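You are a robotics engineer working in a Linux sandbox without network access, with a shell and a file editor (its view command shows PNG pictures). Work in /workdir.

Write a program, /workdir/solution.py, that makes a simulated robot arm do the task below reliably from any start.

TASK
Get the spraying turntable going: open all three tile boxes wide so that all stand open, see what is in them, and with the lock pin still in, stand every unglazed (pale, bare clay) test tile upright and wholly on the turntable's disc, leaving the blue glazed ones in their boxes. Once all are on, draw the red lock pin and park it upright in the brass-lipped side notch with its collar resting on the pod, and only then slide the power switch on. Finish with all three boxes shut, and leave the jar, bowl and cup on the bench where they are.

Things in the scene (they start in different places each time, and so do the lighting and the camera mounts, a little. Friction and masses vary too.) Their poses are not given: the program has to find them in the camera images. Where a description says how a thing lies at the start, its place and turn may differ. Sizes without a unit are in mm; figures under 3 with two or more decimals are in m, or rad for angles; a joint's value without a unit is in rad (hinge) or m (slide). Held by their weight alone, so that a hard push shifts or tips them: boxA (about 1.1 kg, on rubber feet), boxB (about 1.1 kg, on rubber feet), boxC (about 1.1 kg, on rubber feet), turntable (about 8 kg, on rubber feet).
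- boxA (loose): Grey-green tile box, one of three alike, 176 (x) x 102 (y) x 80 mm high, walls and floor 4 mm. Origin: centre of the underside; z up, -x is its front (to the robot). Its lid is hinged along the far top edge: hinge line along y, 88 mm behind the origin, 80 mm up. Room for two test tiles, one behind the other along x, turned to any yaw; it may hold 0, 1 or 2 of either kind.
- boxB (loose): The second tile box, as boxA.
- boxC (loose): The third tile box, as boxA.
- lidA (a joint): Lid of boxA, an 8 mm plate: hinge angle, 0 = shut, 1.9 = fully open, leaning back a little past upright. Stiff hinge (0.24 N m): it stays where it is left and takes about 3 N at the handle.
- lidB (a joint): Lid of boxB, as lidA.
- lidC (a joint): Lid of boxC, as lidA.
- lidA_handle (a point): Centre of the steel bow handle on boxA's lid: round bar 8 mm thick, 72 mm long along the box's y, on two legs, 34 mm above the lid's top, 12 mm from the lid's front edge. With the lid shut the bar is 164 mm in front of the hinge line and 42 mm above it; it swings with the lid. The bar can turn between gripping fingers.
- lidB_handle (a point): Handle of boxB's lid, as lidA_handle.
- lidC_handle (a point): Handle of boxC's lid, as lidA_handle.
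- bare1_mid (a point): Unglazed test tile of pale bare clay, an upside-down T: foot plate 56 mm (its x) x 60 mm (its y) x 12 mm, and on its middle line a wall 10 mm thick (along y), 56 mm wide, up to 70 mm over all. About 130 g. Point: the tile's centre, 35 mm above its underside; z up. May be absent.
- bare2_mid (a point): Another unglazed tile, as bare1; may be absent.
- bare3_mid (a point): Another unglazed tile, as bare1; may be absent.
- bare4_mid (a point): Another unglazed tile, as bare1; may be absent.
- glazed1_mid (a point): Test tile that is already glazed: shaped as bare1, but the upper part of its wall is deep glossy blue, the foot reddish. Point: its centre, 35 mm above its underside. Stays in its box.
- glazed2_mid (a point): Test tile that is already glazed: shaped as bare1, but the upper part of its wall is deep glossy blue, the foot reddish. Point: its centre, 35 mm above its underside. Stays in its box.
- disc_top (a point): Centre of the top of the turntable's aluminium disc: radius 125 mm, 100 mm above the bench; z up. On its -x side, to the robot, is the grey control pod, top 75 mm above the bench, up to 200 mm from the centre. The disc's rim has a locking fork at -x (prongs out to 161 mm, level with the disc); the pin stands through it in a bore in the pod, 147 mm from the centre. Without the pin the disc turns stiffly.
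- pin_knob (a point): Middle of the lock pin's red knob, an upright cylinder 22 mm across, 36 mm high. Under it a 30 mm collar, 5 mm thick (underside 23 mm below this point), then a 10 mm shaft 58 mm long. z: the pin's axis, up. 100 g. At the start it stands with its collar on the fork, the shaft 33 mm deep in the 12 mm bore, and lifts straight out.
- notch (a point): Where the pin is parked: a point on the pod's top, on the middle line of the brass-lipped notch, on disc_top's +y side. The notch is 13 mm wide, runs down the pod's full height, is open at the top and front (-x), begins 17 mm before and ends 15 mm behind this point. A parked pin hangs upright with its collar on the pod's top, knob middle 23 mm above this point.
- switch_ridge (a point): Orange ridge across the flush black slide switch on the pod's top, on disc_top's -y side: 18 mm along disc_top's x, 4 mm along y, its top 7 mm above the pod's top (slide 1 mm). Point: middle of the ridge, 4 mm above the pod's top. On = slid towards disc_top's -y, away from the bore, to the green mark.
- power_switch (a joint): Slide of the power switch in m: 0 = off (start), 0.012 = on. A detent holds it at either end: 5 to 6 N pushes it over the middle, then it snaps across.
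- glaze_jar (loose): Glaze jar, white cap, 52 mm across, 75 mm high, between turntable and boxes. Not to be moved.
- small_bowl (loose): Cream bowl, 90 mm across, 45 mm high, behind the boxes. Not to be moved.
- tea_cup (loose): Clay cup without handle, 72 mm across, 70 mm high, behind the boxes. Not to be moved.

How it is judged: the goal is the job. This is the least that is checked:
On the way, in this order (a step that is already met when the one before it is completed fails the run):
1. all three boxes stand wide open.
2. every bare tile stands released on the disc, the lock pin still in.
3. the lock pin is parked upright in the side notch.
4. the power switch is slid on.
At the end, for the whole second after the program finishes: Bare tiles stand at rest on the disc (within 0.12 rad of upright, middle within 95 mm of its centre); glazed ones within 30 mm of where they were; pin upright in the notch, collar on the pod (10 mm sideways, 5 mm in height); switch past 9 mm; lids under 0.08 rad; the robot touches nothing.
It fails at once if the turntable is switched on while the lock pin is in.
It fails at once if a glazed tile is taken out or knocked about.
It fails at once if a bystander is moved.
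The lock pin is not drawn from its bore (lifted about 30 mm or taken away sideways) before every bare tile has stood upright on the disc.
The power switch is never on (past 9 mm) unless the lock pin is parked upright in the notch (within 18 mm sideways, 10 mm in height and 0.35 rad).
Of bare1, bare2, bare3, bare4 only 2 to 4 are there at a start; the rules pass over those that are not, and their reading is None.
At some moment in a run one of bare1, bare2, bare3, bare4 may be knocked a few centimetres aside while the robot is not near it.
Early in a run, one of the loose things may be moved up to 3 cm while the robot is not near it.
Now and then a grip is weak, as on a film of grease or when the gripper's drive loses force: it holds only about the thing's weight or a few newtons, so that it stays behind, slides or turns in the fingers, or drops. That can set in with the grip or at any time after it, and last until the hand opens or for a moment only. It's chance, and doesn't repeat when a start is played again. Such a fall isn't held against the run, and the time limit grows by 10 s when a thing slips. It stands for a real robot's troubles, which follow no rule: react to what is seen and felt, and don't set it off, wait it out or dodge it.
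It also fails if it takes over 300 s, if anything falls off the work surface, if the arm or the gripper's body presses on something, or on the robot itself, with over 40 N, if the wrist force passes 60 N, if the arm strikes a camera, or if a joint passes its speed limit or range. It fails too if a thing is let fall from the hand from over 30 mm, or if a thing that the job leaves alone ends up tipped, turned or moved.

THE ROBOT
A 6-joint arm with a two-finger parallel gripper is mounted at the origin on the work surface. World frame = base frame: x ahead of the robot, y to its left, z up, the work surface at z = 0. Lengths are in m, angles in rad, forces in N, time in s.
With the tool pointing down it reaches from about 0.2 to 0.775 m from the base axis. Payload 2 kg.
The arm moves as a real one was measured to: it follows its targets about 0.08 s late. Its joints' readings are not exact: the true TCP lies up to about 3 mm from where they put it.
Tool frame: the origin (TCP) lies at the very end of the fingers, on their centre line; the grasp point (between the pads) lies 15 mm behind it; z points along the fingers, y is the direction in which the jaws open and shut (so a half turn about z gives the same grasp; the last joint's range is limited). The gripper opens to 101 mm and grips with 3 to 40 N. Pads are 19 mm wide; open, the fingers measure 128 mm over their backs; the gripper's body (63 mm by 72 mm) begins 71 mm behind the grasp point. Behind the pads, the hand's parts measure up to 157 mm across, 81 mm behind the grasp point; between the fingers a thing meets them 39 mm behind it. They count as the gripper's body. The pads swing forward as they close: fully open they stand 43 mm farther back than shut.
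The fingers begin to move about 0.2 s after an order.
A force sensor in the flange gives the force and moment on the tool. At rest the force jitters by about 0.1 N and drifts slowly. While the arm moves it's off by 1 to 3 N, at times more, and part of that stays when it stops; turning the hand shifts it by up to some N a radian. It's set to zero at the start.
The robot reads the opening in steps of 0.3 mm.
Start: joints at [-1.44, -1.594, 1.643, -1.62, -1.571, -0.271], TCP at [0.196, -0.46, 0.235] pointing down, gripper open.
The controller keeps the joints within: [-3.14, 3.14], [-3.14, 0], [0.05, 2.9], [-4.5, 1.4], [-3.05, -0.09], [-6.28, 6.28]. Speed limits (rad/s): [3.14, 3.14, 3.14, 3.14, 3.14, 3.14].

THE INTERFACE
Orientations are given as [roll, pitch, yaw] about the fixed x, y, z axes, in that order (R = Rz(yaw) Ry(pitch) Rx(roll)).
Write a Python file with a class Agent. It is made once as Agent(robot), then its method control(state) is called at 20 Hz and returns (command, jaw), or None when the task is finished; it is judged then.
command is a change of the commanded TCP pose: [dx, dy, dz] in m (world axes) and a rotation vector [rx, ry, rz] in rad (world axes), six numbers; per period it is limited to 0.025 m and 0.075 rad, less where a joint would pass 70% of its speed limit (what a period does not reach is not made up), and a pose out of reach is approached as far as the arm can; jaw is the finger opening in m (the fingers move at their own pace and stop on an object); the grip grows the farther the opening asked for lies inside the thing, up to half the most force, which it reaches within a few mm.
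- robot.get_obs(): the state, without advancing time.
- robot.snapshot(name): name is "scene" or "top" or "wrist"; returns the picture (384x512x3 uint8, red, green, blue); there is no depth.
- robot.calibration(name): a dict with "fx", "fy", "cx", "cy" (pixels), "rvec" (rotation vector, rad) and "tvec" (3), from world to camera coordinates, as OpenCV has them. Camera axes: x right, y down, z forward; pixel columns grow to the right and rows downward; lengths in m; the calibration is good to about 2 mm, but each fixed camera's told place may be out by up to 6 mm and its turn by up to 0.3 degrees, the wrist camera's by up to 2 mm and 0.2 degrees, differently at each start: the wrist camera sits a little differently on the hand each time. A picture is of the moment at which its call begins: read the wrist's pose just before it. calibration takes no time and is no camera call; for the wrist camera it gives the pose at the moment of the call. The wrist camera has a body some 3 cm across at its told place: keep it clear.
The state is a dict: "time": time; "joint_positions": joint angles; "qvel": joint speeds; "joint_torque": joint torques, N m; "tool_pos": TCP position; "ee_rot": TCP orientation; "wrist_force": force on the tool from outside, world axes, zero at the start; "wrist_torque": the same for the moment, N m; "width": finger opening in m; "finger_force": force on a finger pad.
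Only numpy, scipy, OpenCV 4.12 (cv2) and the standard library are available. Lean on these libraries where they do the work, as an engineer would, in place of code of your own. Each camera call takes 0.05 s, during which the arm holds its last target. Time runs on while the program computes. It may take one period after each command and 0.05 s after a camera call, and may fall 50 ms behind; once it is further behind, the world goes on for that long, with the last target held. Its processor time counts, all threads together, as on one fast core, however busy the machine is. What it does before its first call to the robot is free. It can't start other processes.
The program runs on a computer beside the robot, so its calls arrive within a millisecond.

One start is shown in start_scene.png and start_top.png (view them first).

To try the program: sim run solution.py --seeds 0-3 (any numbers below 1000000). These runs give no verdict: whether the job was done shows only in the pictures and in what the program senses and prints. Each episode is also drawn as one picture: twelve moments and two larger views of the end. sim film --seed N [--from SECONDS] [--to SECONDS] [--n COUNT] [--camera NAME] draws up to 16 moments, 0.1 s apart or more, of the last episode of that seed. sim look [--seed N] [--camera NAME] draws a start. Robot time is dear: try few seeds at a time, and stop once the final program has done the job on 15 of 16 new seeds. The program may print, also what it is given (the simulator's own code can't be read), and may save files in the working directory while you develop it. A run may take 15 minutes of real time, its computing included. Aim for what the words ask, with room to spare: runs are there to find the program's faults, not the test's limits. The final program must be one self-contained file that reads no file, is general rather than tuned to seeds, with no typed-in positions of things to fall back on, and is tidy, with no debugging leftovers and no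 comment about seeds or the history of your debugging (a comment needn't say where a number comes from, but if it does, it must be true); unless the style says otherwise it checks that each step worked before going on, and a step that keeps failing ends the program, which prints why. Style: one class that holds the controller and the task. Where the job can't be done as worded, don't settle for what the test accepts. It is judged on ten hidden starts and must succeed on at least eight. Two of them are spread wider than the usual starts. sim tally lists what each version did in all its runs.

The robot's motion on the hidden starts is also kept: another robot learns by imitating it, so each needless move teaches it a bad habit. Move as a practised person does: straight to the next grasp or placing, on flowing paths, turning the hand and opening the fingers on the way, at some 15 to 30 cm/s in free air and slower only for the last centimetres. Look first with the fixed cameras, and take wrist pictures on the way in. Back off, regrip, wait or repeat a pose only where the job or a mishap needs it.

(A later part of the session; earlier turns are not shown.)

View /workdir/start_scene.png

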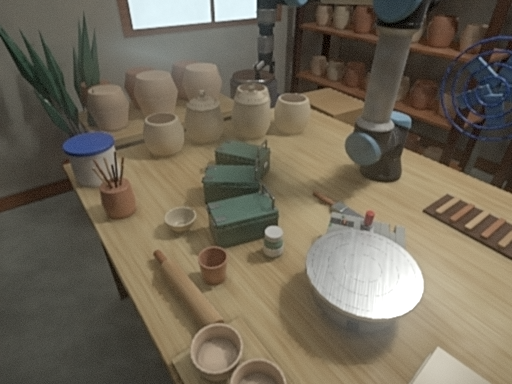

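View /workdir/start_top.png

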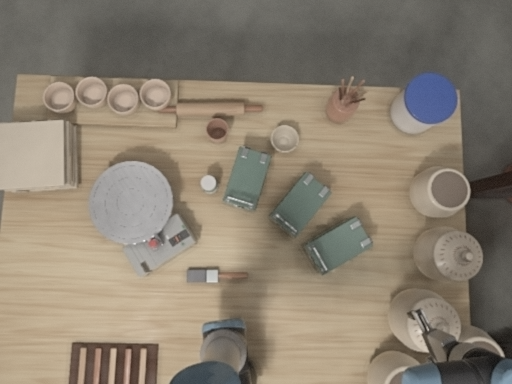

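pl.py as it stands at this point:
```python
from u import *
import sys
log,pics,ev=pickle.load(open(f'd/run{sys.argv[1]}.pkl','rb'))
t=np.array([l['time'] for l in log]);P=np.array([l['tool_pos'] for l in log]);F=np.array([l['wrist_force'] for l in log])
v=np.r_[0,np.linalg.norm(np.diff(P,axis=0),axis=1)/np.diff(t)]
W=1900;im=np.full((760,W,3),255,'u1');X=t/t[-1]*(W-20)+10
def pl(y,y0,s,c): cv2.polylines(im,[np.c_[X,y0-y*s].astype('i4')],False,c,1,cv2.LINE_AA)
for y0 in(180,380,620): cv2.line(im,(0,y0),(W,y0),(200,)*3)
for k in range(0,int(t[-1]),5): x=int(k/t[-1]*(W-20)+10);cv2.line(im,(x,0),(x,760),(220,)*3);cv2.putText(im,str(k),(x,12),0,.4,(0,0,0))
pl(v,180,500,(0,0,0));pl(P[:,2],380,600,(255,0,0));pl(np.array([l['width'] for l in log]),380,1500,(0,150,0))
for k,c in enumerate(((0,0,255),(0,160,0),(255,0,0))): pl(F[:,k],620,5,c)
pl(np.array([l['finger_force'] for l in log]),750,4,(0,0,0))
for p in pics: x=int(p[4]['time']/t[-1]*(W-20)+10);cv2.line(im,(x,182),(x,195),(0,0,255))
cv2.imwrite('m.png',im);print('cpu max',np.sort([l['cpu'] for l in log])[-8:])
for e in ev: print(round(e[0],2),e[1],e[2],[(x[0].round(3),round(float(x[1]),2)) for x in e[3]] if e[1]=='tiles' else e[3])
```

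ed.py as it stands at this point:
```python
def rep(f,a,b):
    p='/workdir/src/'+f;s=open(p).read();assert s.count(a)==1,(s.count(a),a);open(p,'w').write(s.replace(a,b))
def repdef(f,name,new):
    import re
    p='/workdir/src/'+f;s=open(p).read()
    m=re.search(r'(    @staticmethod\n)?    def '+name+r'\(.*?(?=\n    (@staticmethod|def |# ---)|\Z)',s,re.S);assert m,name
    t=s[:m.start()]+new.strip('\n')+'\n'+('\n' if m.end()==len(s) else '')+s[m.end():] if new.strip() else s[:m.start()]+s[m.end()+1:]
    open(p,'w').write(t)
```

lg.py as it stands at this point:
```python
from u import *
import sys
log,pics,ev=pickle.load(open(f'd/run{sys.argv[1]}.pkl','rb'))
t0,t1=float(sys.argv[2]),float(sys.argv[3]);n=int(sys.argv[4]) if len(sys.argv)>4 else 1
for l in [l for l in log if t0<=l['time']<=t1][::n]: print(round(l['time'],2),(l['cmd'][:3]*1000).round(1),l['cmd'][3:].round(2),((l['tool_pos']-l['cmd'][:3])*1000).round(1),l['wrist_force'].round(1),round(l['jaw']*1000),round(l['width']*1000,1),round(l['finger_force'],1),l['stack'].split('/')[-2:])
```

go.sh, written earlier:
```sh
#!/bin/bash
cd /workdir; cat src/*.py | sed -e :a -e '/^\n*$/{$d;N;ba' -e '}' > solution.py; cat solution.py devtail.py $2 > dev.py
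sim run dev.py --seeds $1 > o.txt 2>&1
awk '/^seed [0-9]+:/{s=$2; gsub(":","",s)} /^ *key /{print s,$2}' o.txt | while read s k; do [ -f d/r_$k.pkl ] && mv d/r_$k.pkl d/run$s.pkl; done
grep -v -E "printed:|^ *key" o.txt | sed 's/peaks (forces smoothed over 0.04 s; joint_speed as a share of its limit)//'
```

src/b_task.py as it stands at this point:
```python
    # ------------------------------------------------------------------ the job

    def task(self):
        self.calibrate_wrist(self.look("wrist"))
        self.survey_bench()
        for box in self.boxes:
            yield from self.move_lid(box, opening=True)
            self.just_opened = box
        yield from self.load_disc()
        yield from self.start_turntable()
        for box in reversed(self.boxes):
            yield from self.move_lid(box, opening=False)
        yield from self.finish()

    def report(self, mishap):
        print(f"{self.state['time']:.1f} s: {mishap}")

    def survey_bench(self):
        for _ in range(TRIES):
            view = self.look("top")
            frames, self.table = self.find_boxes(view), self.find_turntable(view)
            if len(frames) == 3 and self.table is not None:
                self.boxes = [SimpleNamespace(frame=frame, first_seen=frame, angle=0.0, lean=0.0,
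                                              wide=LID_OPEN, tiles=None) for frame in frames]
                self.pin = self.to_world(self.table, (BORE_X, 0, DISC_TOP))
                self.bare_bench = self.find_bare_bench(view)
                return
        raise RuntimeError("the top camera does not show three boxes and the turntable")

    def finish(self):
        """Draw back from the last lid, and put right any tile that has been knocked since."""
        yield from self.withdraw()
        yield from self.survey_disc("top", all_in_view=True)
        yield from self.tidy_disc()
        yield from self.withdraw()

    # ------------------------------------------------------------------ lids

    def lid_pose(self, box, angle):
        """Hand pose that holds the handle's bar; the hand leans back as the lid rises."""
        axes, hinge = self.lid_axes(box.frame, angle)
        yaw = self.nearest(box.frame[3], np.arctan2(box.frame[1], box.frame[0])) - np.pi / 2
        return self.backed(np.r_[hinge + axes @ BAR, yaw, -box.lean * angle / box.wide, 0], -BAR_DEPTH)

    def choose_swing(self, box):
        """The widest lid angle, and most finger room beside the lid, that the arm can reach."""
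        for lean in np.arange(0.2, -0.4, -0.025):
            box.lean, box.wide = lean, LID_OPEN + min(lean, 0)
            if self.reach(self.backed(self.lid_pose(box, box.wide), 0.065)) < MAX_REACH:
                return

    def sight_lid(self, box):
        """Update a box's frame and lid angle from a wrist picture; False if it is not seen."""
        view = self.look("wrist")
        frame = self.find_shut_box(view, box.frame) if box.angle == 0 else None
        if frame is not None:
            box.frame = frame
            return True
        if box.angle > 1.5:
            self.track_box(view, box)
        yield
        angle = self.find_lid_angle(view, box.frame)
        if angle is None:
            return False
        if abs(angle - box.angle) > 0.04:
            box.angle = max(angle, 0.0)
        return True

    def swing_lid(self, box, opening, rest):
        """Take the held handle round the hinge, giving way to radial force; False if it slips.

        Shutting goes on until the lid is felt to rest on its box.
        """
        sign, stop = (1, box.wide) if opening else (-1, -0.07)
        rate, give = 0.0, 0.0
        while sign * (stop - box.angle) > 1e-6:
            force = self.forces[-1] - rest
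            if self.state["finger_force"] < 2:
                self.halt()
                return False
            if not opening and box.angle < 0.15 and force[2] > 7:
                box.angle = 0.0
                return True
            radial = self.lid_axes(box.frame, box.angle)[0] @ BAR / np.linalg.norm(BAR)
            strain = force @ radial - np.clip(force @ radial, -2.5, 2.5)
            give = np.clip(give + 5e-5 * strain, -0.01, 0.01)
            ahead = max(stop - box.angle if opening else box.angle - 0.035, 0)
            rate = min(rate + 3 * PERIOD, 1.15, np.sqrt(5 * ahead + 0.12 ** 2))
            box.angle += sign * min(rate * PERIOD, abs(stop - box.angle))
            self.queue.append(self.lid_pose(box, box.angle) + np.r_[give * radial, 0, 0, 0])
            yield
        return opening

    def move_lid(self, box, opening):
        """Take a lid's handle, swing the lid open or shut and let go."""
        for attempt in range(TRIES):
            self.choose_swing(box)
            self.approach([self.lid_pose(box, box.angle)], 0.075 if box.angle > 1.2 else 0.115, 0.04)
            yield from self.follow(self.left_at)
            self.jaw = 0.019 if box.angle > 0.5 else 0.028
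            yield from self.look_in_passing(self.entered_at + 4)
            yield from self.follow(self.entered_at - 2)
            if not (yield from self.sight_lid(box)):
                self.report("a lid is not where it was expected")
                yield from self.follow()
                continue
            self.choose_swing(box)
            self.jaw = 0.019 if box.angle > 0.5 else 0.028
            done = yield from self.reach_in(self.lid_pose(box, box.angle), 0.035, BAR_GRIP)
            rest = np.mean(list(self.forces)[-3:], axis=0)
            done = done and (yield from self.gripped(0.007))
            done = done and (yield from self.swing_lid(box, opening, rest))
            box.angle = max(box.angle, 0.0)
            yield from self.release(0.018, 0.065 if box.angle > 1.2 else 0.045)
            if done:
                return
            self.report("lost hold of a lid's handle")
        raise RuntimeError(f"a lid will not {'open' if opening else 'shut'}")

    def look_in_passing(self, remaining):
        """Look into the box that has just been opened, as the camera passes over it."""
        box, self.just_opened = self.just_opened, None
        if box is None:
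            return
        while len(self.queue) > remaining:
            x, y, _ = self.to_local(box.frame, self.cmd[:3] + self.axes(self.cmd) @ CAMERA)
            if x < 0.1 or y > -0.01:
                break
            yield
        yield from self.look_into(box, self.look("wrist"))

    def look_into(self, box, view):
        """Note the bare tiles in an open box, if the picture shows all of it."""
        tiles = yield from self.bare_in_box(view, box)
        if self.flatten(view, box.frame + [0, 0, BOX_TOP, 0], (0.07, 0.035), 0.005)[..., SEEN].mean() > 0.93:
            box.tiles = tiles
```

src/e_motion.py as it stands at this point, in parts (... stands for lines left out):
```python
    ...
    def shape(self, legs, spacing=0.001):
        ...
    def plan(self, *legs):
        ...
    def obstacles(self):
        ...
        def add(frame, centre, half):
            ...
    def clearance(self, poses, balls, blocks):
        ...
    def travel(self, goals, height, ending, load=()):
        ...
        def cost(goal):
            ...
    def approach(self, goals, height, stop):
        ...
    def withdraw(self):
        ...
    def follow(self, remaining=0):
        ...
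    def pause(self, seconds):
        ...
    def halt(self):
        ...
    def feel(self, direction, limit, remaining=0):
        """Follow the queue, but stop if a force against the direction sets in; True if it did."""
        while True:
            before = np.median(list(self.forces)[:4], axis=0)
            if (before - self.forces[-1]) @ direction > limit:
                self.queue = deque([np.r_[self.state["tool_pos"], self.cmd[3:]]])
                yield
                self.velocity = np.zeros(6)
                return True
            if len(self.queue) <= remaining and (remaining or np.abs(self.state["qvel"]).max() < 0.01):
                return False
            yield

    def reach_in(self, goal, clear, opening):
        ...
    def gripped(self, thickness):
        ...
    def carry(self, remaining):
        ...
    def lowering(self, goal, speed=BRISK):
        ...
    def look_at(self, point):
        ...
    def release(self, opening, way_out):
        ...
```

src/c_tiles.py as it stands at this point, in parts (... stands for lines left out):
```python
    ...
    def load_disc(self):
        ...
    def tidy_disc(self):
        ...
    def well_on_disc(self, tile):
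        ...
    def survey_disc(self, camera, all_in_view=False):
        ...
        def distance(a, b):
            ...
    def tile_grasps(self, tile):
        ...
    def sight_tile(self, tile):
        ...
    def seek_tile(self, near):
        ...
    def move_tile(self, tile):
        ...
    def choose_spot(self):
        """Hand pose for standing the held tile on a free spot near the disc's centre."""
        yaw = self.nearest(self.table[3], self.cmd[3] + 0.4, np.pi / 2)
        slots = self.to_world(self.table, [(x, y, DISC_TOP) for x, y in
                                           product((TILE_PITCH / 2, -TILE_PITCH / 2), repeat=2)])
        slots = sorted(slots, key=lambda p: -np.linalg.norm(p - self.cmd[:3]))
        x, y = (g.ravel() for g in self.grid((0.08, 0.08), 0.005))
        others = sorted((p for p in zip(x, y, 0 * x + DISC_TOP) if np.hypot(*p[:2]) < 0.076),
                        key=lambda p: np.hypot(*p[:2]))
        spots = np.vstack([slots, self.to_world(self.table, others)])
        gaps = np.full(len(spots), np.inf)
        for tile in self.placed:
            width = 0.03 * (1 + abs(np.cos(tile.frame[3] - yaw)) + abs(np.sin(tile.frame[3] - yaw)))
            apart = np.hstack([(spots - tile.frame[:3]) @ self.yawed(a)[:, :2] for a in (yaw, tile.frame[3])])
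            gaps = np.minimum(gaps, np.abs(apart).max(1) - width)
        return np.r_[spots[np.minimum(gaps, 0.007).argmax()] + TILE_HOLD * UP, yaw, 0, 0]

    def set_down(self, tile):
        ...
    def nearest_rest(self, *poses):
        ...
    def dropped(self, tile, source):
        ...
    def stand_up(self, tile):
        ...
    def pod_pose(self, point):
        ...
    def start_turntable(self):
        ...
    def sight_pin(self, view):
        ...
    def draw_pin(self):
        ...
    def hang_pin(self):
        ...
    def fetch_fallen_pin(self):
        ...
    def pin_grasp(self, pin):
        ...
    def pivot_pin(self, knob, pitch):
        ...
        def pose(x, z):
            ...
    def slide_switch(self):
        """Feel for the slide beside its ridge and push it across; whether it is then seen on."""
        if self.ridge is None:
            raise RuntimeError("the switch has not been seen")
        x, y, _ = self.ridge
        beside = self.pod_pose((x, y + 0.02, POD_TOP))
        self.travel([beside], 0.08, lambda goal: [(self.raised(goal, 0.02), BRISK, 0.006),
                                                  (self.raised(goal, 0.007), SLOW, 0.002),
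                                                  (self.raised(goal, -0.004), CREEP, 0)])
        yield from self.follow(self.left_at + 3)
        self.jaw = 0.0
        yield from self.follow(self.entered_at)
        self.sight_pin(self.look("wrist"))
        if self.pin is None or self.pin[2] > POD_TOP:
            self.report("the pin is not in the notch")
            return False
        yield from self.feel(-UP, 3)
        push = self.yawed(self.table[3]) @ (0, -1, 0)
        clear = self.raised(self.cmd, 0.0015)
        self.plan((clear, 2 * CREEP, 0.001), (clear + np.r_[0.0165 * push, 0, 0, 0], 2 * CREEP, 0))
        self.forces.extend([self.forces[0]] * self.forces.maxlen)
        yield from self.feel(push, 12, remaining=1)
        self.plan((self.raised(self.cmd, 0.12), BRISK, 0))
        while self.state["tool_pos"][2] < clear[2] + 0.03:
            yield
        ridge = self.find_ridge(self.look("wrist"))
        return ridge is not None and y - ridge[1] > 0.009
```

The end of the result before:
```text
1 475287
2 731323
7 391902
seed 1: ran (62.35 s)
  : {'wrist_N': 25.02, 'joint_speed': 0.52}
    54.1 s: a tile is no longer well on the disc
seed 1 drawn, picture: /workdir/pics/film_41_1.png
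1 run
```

```bash
cd /workdir; python3 pl.py 1
```

View /workdir/m.png

View /workdir/pics/film_41_1.png

```text
cpu max [0.0385 0.0388 0.0396 0.0409 0.043  0.0491 0.0537 0.1269]
5.4 tiles 3 [(array([ 0.536, -0.404,  0.004,  0.683]), 0.71)]
10.45 tiles 5 [(array([ 0.601, -0.241,  0.004,  2.212]), 0.91), (array([ 0.524, -0.21 ,  0.004, -0.232]), 0.83)]
15.45 tiles 7 [(array([ 0.636, -0.033,  0.004,  2.177]), 0.91)]
16.9 tiles 8 [(array([ 0.603, -0.242,  0.004,  2.262]), 1.07), (array([ 0.526, -0.21 ,  0.004, -0.232]), 0.94)]
25.3 tiles 10 [(array([ 0.538, -0.403,  0.004,  0.633]), 0.9)]
26.5 tiles 11 [(array([0.525, 0.383, 0.1  , 0.474]), 0.7)]
32.85 tiles 13 [(array([0.527, 0.385, 0.1  , 0.474]), 0.81), (array([0.46 , 0.35 , 0.1  , 0.474]), 0.79)]
40.2 angle 16 1.87
45.15 angle 17 1.85
50.15 angle 18 1.8
54.15 tiles 19 [(array([0.462, 0.353, 0.1  , 0.524]), 0.68), (array([0.495, 0.443, 0.1  , 0.574]), 0.63)]
57.25 tiles 20 [(array([0.511, 0.463, 0.   , 0.499]), 0.56)]
57.25 tiles 20 []
57.3 tiles 20 [(array([0.492, 0.444, 0.1  , 0.524]), 0.82)]
```

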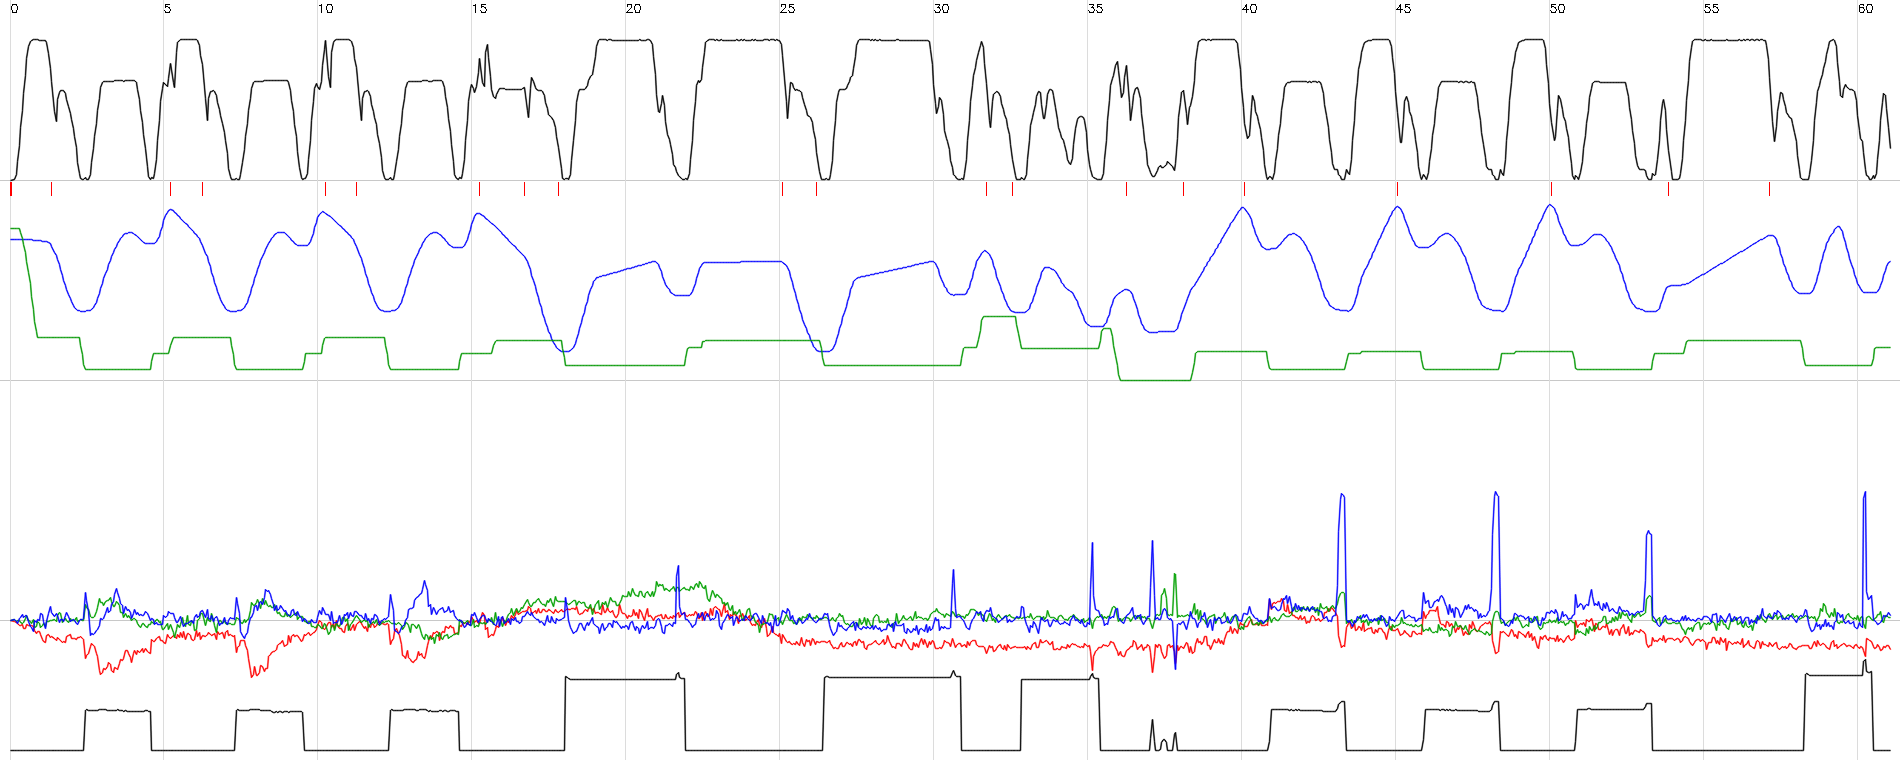

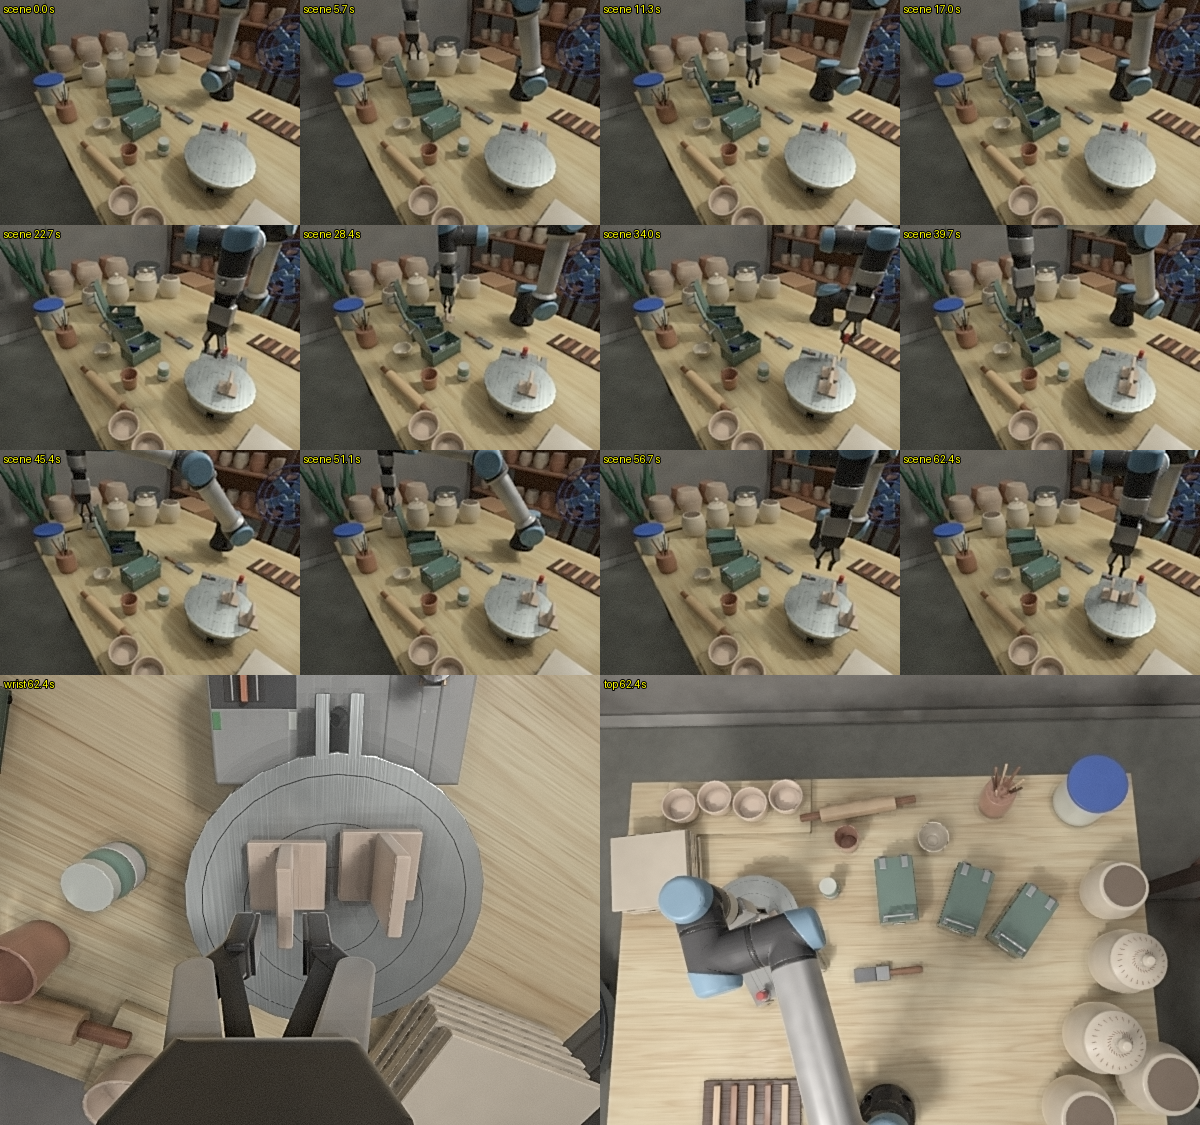

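```bash
cd /workdir; python3 - <<'E'
from ed import *
rep('b_task.py','''                box.angle = 0.0
                return True''','''                box.angle = 0.0
                self.relieve()
                return True''')
rep('e_motion.py','''                self.queue = deque([np.r_[self.state["tool_pos"], self.cmd[3:]]])
''','''                self.relieve()
''')
rep('e_motion.py','''    def feel(''','''    def relieve(self):
        """After a touch, take the target back to where the lagging hand is."""
        self.queue = deque([np.r_[self.state["tool_pos"], self.cmd[3:]]])

    def feel(''')
rep('c_tiles.py','0.0165 * push','0.015 * push')
rep('c_tiles.py','''        slots = sorted(slots, key=lambda p: -np.linalg.norm(p - self.cmd[:3]))
''','''        far_first = any(box.tiles for box in self.boxes)
        slots = sorted(slots, key=lambda p: np.linalg.norm(p - self.cmd[:3]), reverse=far_first)
''')
import pickle
l,p,e=pickle.load(open('d/run3.pkl','rb'));k3=int(abs(p[1][2]['tvec'][0])*1e9)%1000000
open('t1.py','w').write(open('inj.py').read()+f'''
PLAN={{391902:{{0:(.15,.0097),2:(1.2,.0097),4:(1.3,.0105),7:(.55,.0225),6:(.55,.0225)}}, {k3}:{{1:(1.6,.0105),3:(.1,.0105),5:(.15,.0218),6:(.6,.0225)}}}}
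''')
E
./go.sh 3,7 t1.py
```

```text
seed 3: stopped at 39.93 s: the force at the wrist passed 60 N (39.93 s)
  : {'wrist_N': 61.92, 'joint_speed': 0.48}
    26.5 s: the grip on a tile has gone weak, putting it down
    36.4 s: a tile is no longer well on the disc
    39.5 s: the grip on a tile has gone weak, putting it down
seed 7: ran (119.15 s)
  : {'wrist_N': 25.91, 'joint_speed': 0.5}
    18.9 s: the grip on a tile has gone weak, putting it down
    19.1 s: the spot for a tile is taken
    30.8 s: the grip on a tile has gone weak, putting it down
    38.9 s: a tile is no longer well on the disc
    40.1 s: a tile is not where it was expected
    48.3 s: a tile is not where it was expected
    65.7 s: the grip on a tile has gone weak, putting it down
    69.0 s: a tile is not where it was expected
    89.7 s: the pin is not in the notch
seed 3 drawn, picture: /workdir/pics/film_43_3.png
seed 7 drawn, picture: /workdir/pics/film_43_7.png
2 run
```

```bash
cd /workdir; python3 lg.py 3 39.2 40; python3 lg.py 7 18.7 19.6;  python3 pl.py 7
```

View /workdir/pics/film_43_7.png

View /workdir/m.png

```text
39.2 [496.5 270.1 168.7] [-0.92  0.    0.  ] [ -2.1  -2.7 -18.1] [-0.4 -0.5 -2.6] 0 9.4 17.3 ['set_down', 'carry']
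39.25 [498.7 273.4 178.8] [-0.92  0.    0.  ] [ -3.8  -5.4 -22.3] [ 0.3  0.1 -2.7] 0 9.4 17.3 ['set_down', 'carry']
39.3 [502.  278.4 189. ] [-0.91  0.    0.  ] [ -6.1  -8.9 -24.7] [-0.7 -0.6 -3.2] 0 9.4 17.3 ['set_down', 'carry']
39.35 [506.4 285.1 198.7] [-0.9  0.   0. ] [ -8.8 -13.1 -25.1] [-0.7 -1.5 -2.7] 0 9.4 17.3 ['set_down', 'carry']
39.4 [511.7 293.1 207.2] [-0.9  0.   0. ] [-11.1 -16.9 -23.5] [-1.  -1.2 -0.2] 0 10.5 0.0 ['set_down', 'carry']
39.45 [516.2 300.  211.2] [-0.89  0.    0.  ] [-11.6 -17.9 -17.4] [-0.5 -1.9 -0.9] 0 10.5 0.0 ['move_tile', 'set_down']
39.5 [520.2 306.  209.9] [-0.88  0.    0.  ] [-10.8 -16.8  -7.2] [-0.3  0.9  0.3] 0 10.5 0.0 ['move_tile', 'set_down']
39.55 [524.  311.8 205.5] [-0.88  0.    0.  ] [ -9.7 -15.4   3.2] [0.1 0.4 1.7] 0 10.5 0.0 ['move_tile', 'set_down']
39.6 [527.9 317.6 198.5] [-0.87  0.    0.  ] [ -9.2 -14.7  11.6] [-0.5 -0.1  0.8] 0 10.5 0.0 ['move_tile', 'set_down']
39.65 [530.4 321.4 189.9] [-0.87  0.    0.  ] [ -7.8 -12.5  17.7] [-0.7  0.8  0.7] 0 10.5 0.0 ['move_tile', 'set_down']
39.7 [531.4 323.  179.6] [-0.86  0.    0.  ] [-5.2 -8.4 22.3] [-0.8  0.1  1.1] 0 10.5 0.0 ['set_down', 'feel']
39.75 [531.5 323.1 170.1] [-0.86  0.    0.  ] [-2.4 -3.9 23.9] [-0.5  1.   1.2] 0 10.5 0.0 ['set_down', 'feel']
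39.8 [531.5 323.1 162.6] [-0.86  0.    0.  ] [-0.7 -1.2 22. ] [-0.4  0.8 -0.4] 0 10.5 0.0 ['set_down', 'feel']
39.85 [531.5 323.1 157.1] [-0.86  0.    0.  ] [-0.2 -0.2 17.9] [-1.4  0.2 -1.8] 0 10.5 0.0 ['set_down', 'feel']
39.9 [531.7 323.2 167.2] [-0.86  0.    0.  ] [0. 0. 0.] [-8.4  0.6 76. ] 0 10.8 39.0 ['set_down', 'feel']
18.7 [541.2 -18.3  81.7] [-3.63  0.    0.  ] [ -0.4   0.1 -21.2] [-2.9 -2.4 -3. ] 0 9.4 17.9 ['set_down', 'carry']
18.75 [541.2 -18.3  90.7] [-3.63  0.    0.  ] [ -0.3   0.1 -22.5] [-2.4 -3.6 -2.2] 0 9.4 17.9 ['set_down', 'carry']
18.8 [541.2 -18.3  99.7] [-3.63  0.    0.  ] [ -0.2   0.  -22.8] [-1.7 -2.3 -1.3] 0 9.4 17.9 ['set_down', 'carry']
18.85 [541.2 -18.3 108.7] [-3.63  0.    0.  ] [ -0.1   0.  -22.8] [-1.3 -3.  -0.5] 0 9.4 17.9 ['set_down', 'carry']
18.9 [541.2 -18.3 117.7] [-3.63  0.    0.  ] [ -0.    0.  -22.7] [-3.4 -3.1 -1.2] 0 9.9 4.6 ['set_down', 'carry']
18.95 [541.2 -18.3 111.7] [-3.63  0.    0.  ] [-0.   0.  -7.7] [-3.  -3.1 -0.5] 0 9.9 4.4 ['set_down', 'feel']
19.0 [541.5 -18.3 112.2] [-3.63  0.    0.  ] [0. 0. 0.] [-2.5 -3.3  2.5] 0 9.9 4.4 ['set_down', 'feel']
19.05 [541.5 -18.3 113.2] [-3.63  0.    0.  ] [ 0.5 -0.1  0.6] [-2.6 -3.3 -1.4] 0 9.9 4.4 ['set_down', 'follow']
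19.1 [541.5 -18.3 116.2] [-3.63  0.    0.  ] [-0.   0.  -3.5] [-1.9 -3.6 -2.5] 0 9.9 4.3 ['set_down', 'follow']
19.15 [541.5 -18.3 121.2] [-3.63  0.    0.  ] [-0.2  0.1 -8.3] [-1.9 -3.6 -2.7] 0 9.9 4.3 ['set_down', 'follow']
19.2 [541.5 -18.3 128.2] [-3.63  0.    0.  ] [ -0.3   0.1 -13.3] [-2.  -2.9 -3.3] 0 9.9 4.3 ['set_down', 'follow']
19.25 [541.5 -18.3 137.2] [-3.63  0.    0.  ] [ -0.3   0.1 -18.4] [-2.8 -3.4 -2.2] 0 9.9 4.3 ['set_down', 'follow']
19.3 [541.5 -18.3 146.9] [-3.63  0.    0.  ] [ -0.3   0.1 -22.1] [-2.3 -3.4 -3.1] 0 9.9 4.3 ['set_down', 'follow']
19.35 [541.4 -18.3 154.7] [-3.63  0.    0.  ] [ -0.2   0.  -22. ] [-2.4 -2.2 -2.5] 0 9.9 4.3 ['set_down', 'follow']
19.4 [541.4 -18.3 160.4] [-3.63  0.    0.  ] [ -0.   -0.  -18.7] [-2.8 -3.9 -2. ] 0 9.9 4.4 ['set_down', 'follow']
19.45 [541.3 -18.3 164.2] [-3.63  0.    0.  ] [  0.2  -0.1 -14. ] [-3.4 -3.3 -1. ] 0 9.9 4.4 ['set_down', 'follow']
19.5 [541.3 -18.3 166. ] [-3.63  0.    0.  ] [ 0.3 -0.1 -8.9] [-3.6 -2.9 -1.8] 0 9.9 4.4 ['set_down', 'feel']
19.55 [541.2 -18.3 164.3] [-3.63  0.    0.  ] [ 0.3 -0.1 -2.4] [-2.7 -2.9 -0.8] 0 9.9 4.4 ['set_down', 'feel']
19.6 [541.2 -18.3 160.6] [-3.63  0.    0.  ] [ 0.3 -0.1  4.1] [-2.9 -2.7 -0.3] 0 9.9 4.4 ['set_down', 'feel']
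cpu max [0.0544 0.0547 0.0556 0.0561 0.0566 0.0569 0.07   0.1113]
5.6 tiles 3 [(array([ 0.446, -0.327,  0.004, -0.466]), 1.09), (array([ 0.52 , -0.37 ,  0.004, -0.117]), 0.93)]
10.75 tiles 5 [(array([ 0.454, -0.194,  0.004,  0.264]), 0.99), (array([ 0.537, -0.206,  0.004,  2.882]), 0.87)]
15.6 tiles 7 [(array([ 0.458, -0.033,  0.004,  2.874]), 1.03), (array([ 0.54 , -0.018,  0.004,  2.6  ]), 0.77)]
17.25 tiles 8 [(array([ 0.457, -0.032,  0.004,  2.924]), 1.06), (array([ 0.541, -0.018,  0.004,  2.65 ]), 0.94)]
21.8 tiles 10 [(array([ 0.457, -0.032,  0.004,  2.924]), 0.98), (array([ 0.54 , -0.018,  0.004,  2.65 ]), 0.93)]
27.95 tiles 12 [(array([ 0.458, -0.032,  0.004,  2.924]), 0.9)]
29.15 tiles 13 [(array([0.578, 0.32 , 0.1  , 0.524]), 0.51)]
34.25 tiles 14 [(array([ 0.453, -0.194,  0.004,  0.214]), 1.11), (array([ 0.536, -0.206,  0.004,  2.932]), 1.0)]
35.45 tiles 15 [(array([0.452, 0.224, 0.1  , 1.571]), 0.51), (array([0.577, 0.322, 0.1  , 0.574]), 0.51)]
40.0 tiles 16 []
40.1 tiles 16 []
40.15 tiles 16 []
41.05 tiles 17 []
41.25 tiles 17 [(array([0.411, 0.322, 0.   , 6.109]), 0.45)]
41.45 tiles 17 [(array([0.423, 0.32 , 0.   , 1.446]), 0.51)]
41.65 tiles 17 []
41.85 tiles 17 [(array([0.453, 0.179, 0.075, 2.194]), 0.5)]
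42.05 tiles 17 []
42.25 tiles 17 []
42.45 tiles 17 [(array([0.483, 0.266, 0.1  , 3.665]), 0.61)]
42.65 tiles 17 []
43.6 tiles 18 []
43.8 tiles 18 []
44.0 tiles 18 []
44.15 tiles 18 [(array([0.387, 0.241, 0.075, 0.424]), 0.49)]
44.3 tiles 18 [(array([0.431, 0.182, 0.075, 3.715]), 0.52)]
44.45 tiles 18 [(array([0.423, 0.17 , 0.075, 5.236]), 0.58)]
44.55 tiles 18 []
44.65 tiles 18 []
44.75 tiles 18 []
45.85 tiles 19 []
46.05 tiles 19 []
46.25 tiles 19 [(array([0.435, 0.341, 0.   , 1.222]), 0.51)]
46.35 tiles 19 []
46.45 tiles 19 []
46.55 tiles 19 []
46.75 tiles 19 [(array([0.542, 0.319, 0.1  , 0.923]), 0.53)]
46.95 tiles 19 [(array([0.485, 0.272, 0.1  , 3.615]), 0.65)]
47.15 tiles 19 [(array([0.482, 0.275, 0.1  , 3.591]), 0.61)]
48.2 tiles 20 []
48.25 tiles 20 []
48.3 tiles 20 [(array([0.477, 0.27 , 0.1  , 3.565]), 0.48)]
49.25 tiles 21 []
49.4 tiles 21 [(array([0.451, 0.331, 0.   , 1.097]), 0.47)]
49.55 tiles 21 [(array([0.437, 0.35 , 0.   , 1.172]), 0.54)]
49.7 tiles 21 []
49.85 tiles 21 [(array([0.441, 0.196, 0.075, 5.136]), 0.55)]
50.0 tiles 21 [(array([0.457, 0.181, 0.075, 2.293]), 0.49)]
50.2 tiles 21 []
50.4 tiles 21 [(array([0.538, 0.328, 0.1  , 2.094]), 0.5)]
50.6 tiles 21 [(array([0.483, 0.274, 0.1  , 3.665]), 0.61)]
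51.55 tiles 22 []
51.75 tiles 22 [(array([0.39 , 0.294, 0.   , 0.474]), 0.52)]
51.95 tiles 22 [(array([0.37 , 0.308, 0.   , 0.524]), 0.53)]
52.15 tiles 22 [(array([0.384, 0.254, 0.075, 0.474]), 0.54)]
52.35 tiles 22 [(array([0.371, 0.214, 0.075, 5.286]), 0.52)]
52.55 tiles 22 []
52.65 tiles 22 []
52.75 tiles 22 []
52.85 tiles 22 [(array([0.477, 0.281, 0.1  , 3.316]), 0.53)]
53.95 tiles 23 []
54.15 tiles 23 []
54.35 tiles 23 [(array([0.544, 0.428, 0.   , 3.491]), 0.55)]
54.4 tiles 23 []
54.45 tiles 23 []
54.5 tiles 23 []
54.7 tiles 23 [(array([0.58 , 0.28 , 0.1  , 0.973]), 0.48)]
54.9 tiles 23 [(array([0.548, 0.362, 0.1  , 2.144]), 0.49)]
55.1 tiles 23 [(array([0.59 , 0.27 , 0.1  , 2.443]), 0.51)]
56.4 tiles 24 []
56.55 tiles 24 [(array([0.558, 0.143, 0.   , 0.175]), 0.53)]
56.7 tiles 24 [(array([0.583, 0.128, 0.   , 3.142]), 0.52)]
56.9 tiles 24 []
57.1 tiles 24 [(array([0.454, 0.178, 0.075, 2.144]), 0.52)]
57.3 tiles 24 [(array([0.393, 0.246, 0.075, 2.094]), 0.47)]
57.45 tiles 24 []
57.6 tiles 24 []
57.75 tiles 24 []
58.8 tiles 25 []
58.95 tiles 25 []
59.1 tiles 25 []
59.15 tiles 25 []
59.2 tiles 25 []
59.25 tiles 25 []
59.45 tiles 25 [(array([0.613, 0.259, 0.1  , 0.524]), 0.97)]
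59.65 tiles 25 [(array([0.613, 0.261, 0.1  , 0.399]), 0.78)]
59.85 tiles 25 [(array([0.617, 0.269, 0.1  , 0.648]), 0.69)]
60.15 tiles 26 []
60.15 tiles 26 []
60.25 tiles 26 [(array([0.613, 0.259, 0.1  , 0.474]), 0.97)]
62.75 tiles 27 [(array([ 0.445, -0.327,  0.004, -0.466]), 1.07), (array([ 0.503, -0.366,  0.004,  0.182]), 0.88)]
64.0 tiles 28 [(array([0.512, 0.285, 0.1  , 0.574]), 0.64), (array([0.578, 0.323, 0.1  , 0.524]), 0.52), (array([0.609, 0.253, 0.1  , 0.574]), 0.51)]
69.05 tiles 29 []
69.05 tiles 29 []
69.05 tiles 29 []
70.05 tiles 30 []
70.25 tiles 30 []
70.45 tiles 30 [(array([ 0.444, -0.111,  0.   , -0.05 ]), 0.48)]
70.45 tiles 30 []
70.45 tiles 30 []
70.45 tiles 30 []
70.45 tiles 30 []
70.45 tiles 30 []
70.45 tiles 30 []
70.55 tiles 30 [(array([ 0.455, -0.194,  0.004,  0.214]), 0.9)]
70.65 tiles 30 [(array([ 0.455, -0.191,  0.004,  1.611]), 0.61)]
70.75 tiles 30 [(array([ 0.457, -0.189,  0.004,  1.91 ]), 0.59)]
70.85 tiles 30 []
70.95 tiles 30 []
71.05 tiles 30 []
72.0 tiles 31 []
72.2 tiles 31 []
72.4 tiles 31 []
72.4 tiles 31 []
72.4 tiles 31 []
72.4 tiles 31 []
72.4 tiles 31 []
72.4 tiles 31 []
72.4 tiles 31 []
73.5 tiles 32 []
73.7 tiles 32 []
73.9 tiles 32 [(array([ 0.354, -0.016,  0.   ,  1.621]), 0.59)]
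73.9 tiles 32 []
73.9 tiles 32 []
73.9 tiles 32 []
73.9 tiles 32 []
73.9 tiles 32 []
73.9 tiles 32 []
74.0 tiles 32 [(array([ 0.453, -0.195,  0.004,  0.214]), 0.78)]
74.1 tiles 32 [(array([ 0.45 , -0.202,  0.004,  0.214]), 0.55), (array([ 0.491, -0.226,  0.004,  5.699]), 0.46)]
74.2 tiles 32 [(array([ 0.462, -0.191,  0.004,  1.785]), 0.61)]
74.3 tiles 32 []
74.4 tiles 32 []
74.5 tiles 32 []
75.85 tiles 33 []
76.05 tiles 33 []
76.25 tiles 33 []
76.25 tiles 33 []
76.25 tiles 33 []
76.25 tiles 33 []
76.25 tiles 33 []
76.25 tiles 33 []
76.25 tiles 33 []
76.35 tiles 33 [(array([ 0.446, -0.328,  0.004, -0.516]), 0.84)]
76.45 tiles 33 [(array([ 0.461, -0.337,  0.004, -0.516]), 0.73), (array([ 0.503, -0.369,  0.004,  2.377]), 0.47)]
76.55 tiles 33 [(array([ 0.436, -0.323,  0.004, -0.566]), 0.65), (array([ 0.489, -0.325,  0.004,  5.743]), 0.47)]
76.65 tiles 33 [(array([ 0.454, -0.195,  0.004,  0.214]), 0.78)]
76.75 tiles 33 [(array([ 0.458, -0.193,  0.004,  0.264]), 0.69)]
76.85 tiles 33 [(array([ 0.442, -0.2  ,  0.004,  0.214]), 0.62)]
77.9 tiles 34 [(array([ 0.531, -0.113,  0.   ,  0.399]), 0.83)]
78.05 tiles 34 [(array([ 0.536, -0.111,  0.   ,  0.499]), 0.7)]
78.2 tiles 34 [(array([ 0.522, -0.122,  0.   , -0.1  ]), 0.67)]
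78.2 tiles 34 []
78.2 tiles 34 []
78.2 tiles 34 []
78.2 tiles 34 []
78.2 tiles 34 []
78.2 tiles 34 []
78.3 tiles 34 [(array([ 0.454, -0.193,  0.004,  0.214]), 1.03)]
78.4 tiles 34 [(array([ 0.46 , -0.195,  0.004,  3.655]), 0.69)]
78.5 tiles 34 [(array([ 0.455, -0.201,  0.004,  4.877]), 0.77)]
78.6 tiles 34 []
78.7 tiles 34 []
78.8 tiles 34 []
79.4 tiles 35 [(array([ 0.531, -0.114,  0.   ,  0.399]), 0.86)]
79.4 tiles 35 []
79.4 tiles 35 []
79.5 tiles 35 [(array([ 0.453, -0.194,  0.004,  0.264]), 1.12)]
79.6 tiles 35 []
80.75 tiles 36 [(array([0.512, 0.285, 0.1  , 0.574]), 0.65), (array([0.578, 0.323, 0.1  , 0.524]), 0.52), (array([0.61 , 0.254, 0.1  , 0.524]), 0.51)]
85.6 tiles 38 [(array([0.515, 0.287, 0.1  , 0.474]), 0.93), (array([0.554, 0.223, 0.1  , 0.524]), 0.83), (array([0.58 , 0.322, 0.1  , 0.474]), 0.82), (array([0.613, 0.257, 0.1  , 0.474]), 0.79)]
103.65 angle 44 1.87
108.8 angle 45 1.87
113.85 angle 46 1.87
117.8 tiles 47 [(array([0.516, 0.29 , 0.1  , 0.574]), 0.64), (array([0.551, 0.223, 0.1  , 0.574]), 0.6), (array([0.582, 0.326, 0.1  , 0.524]), 0.52), (array([0.617, 0.261, 0.1  , 0.574]), 0.51)]
```

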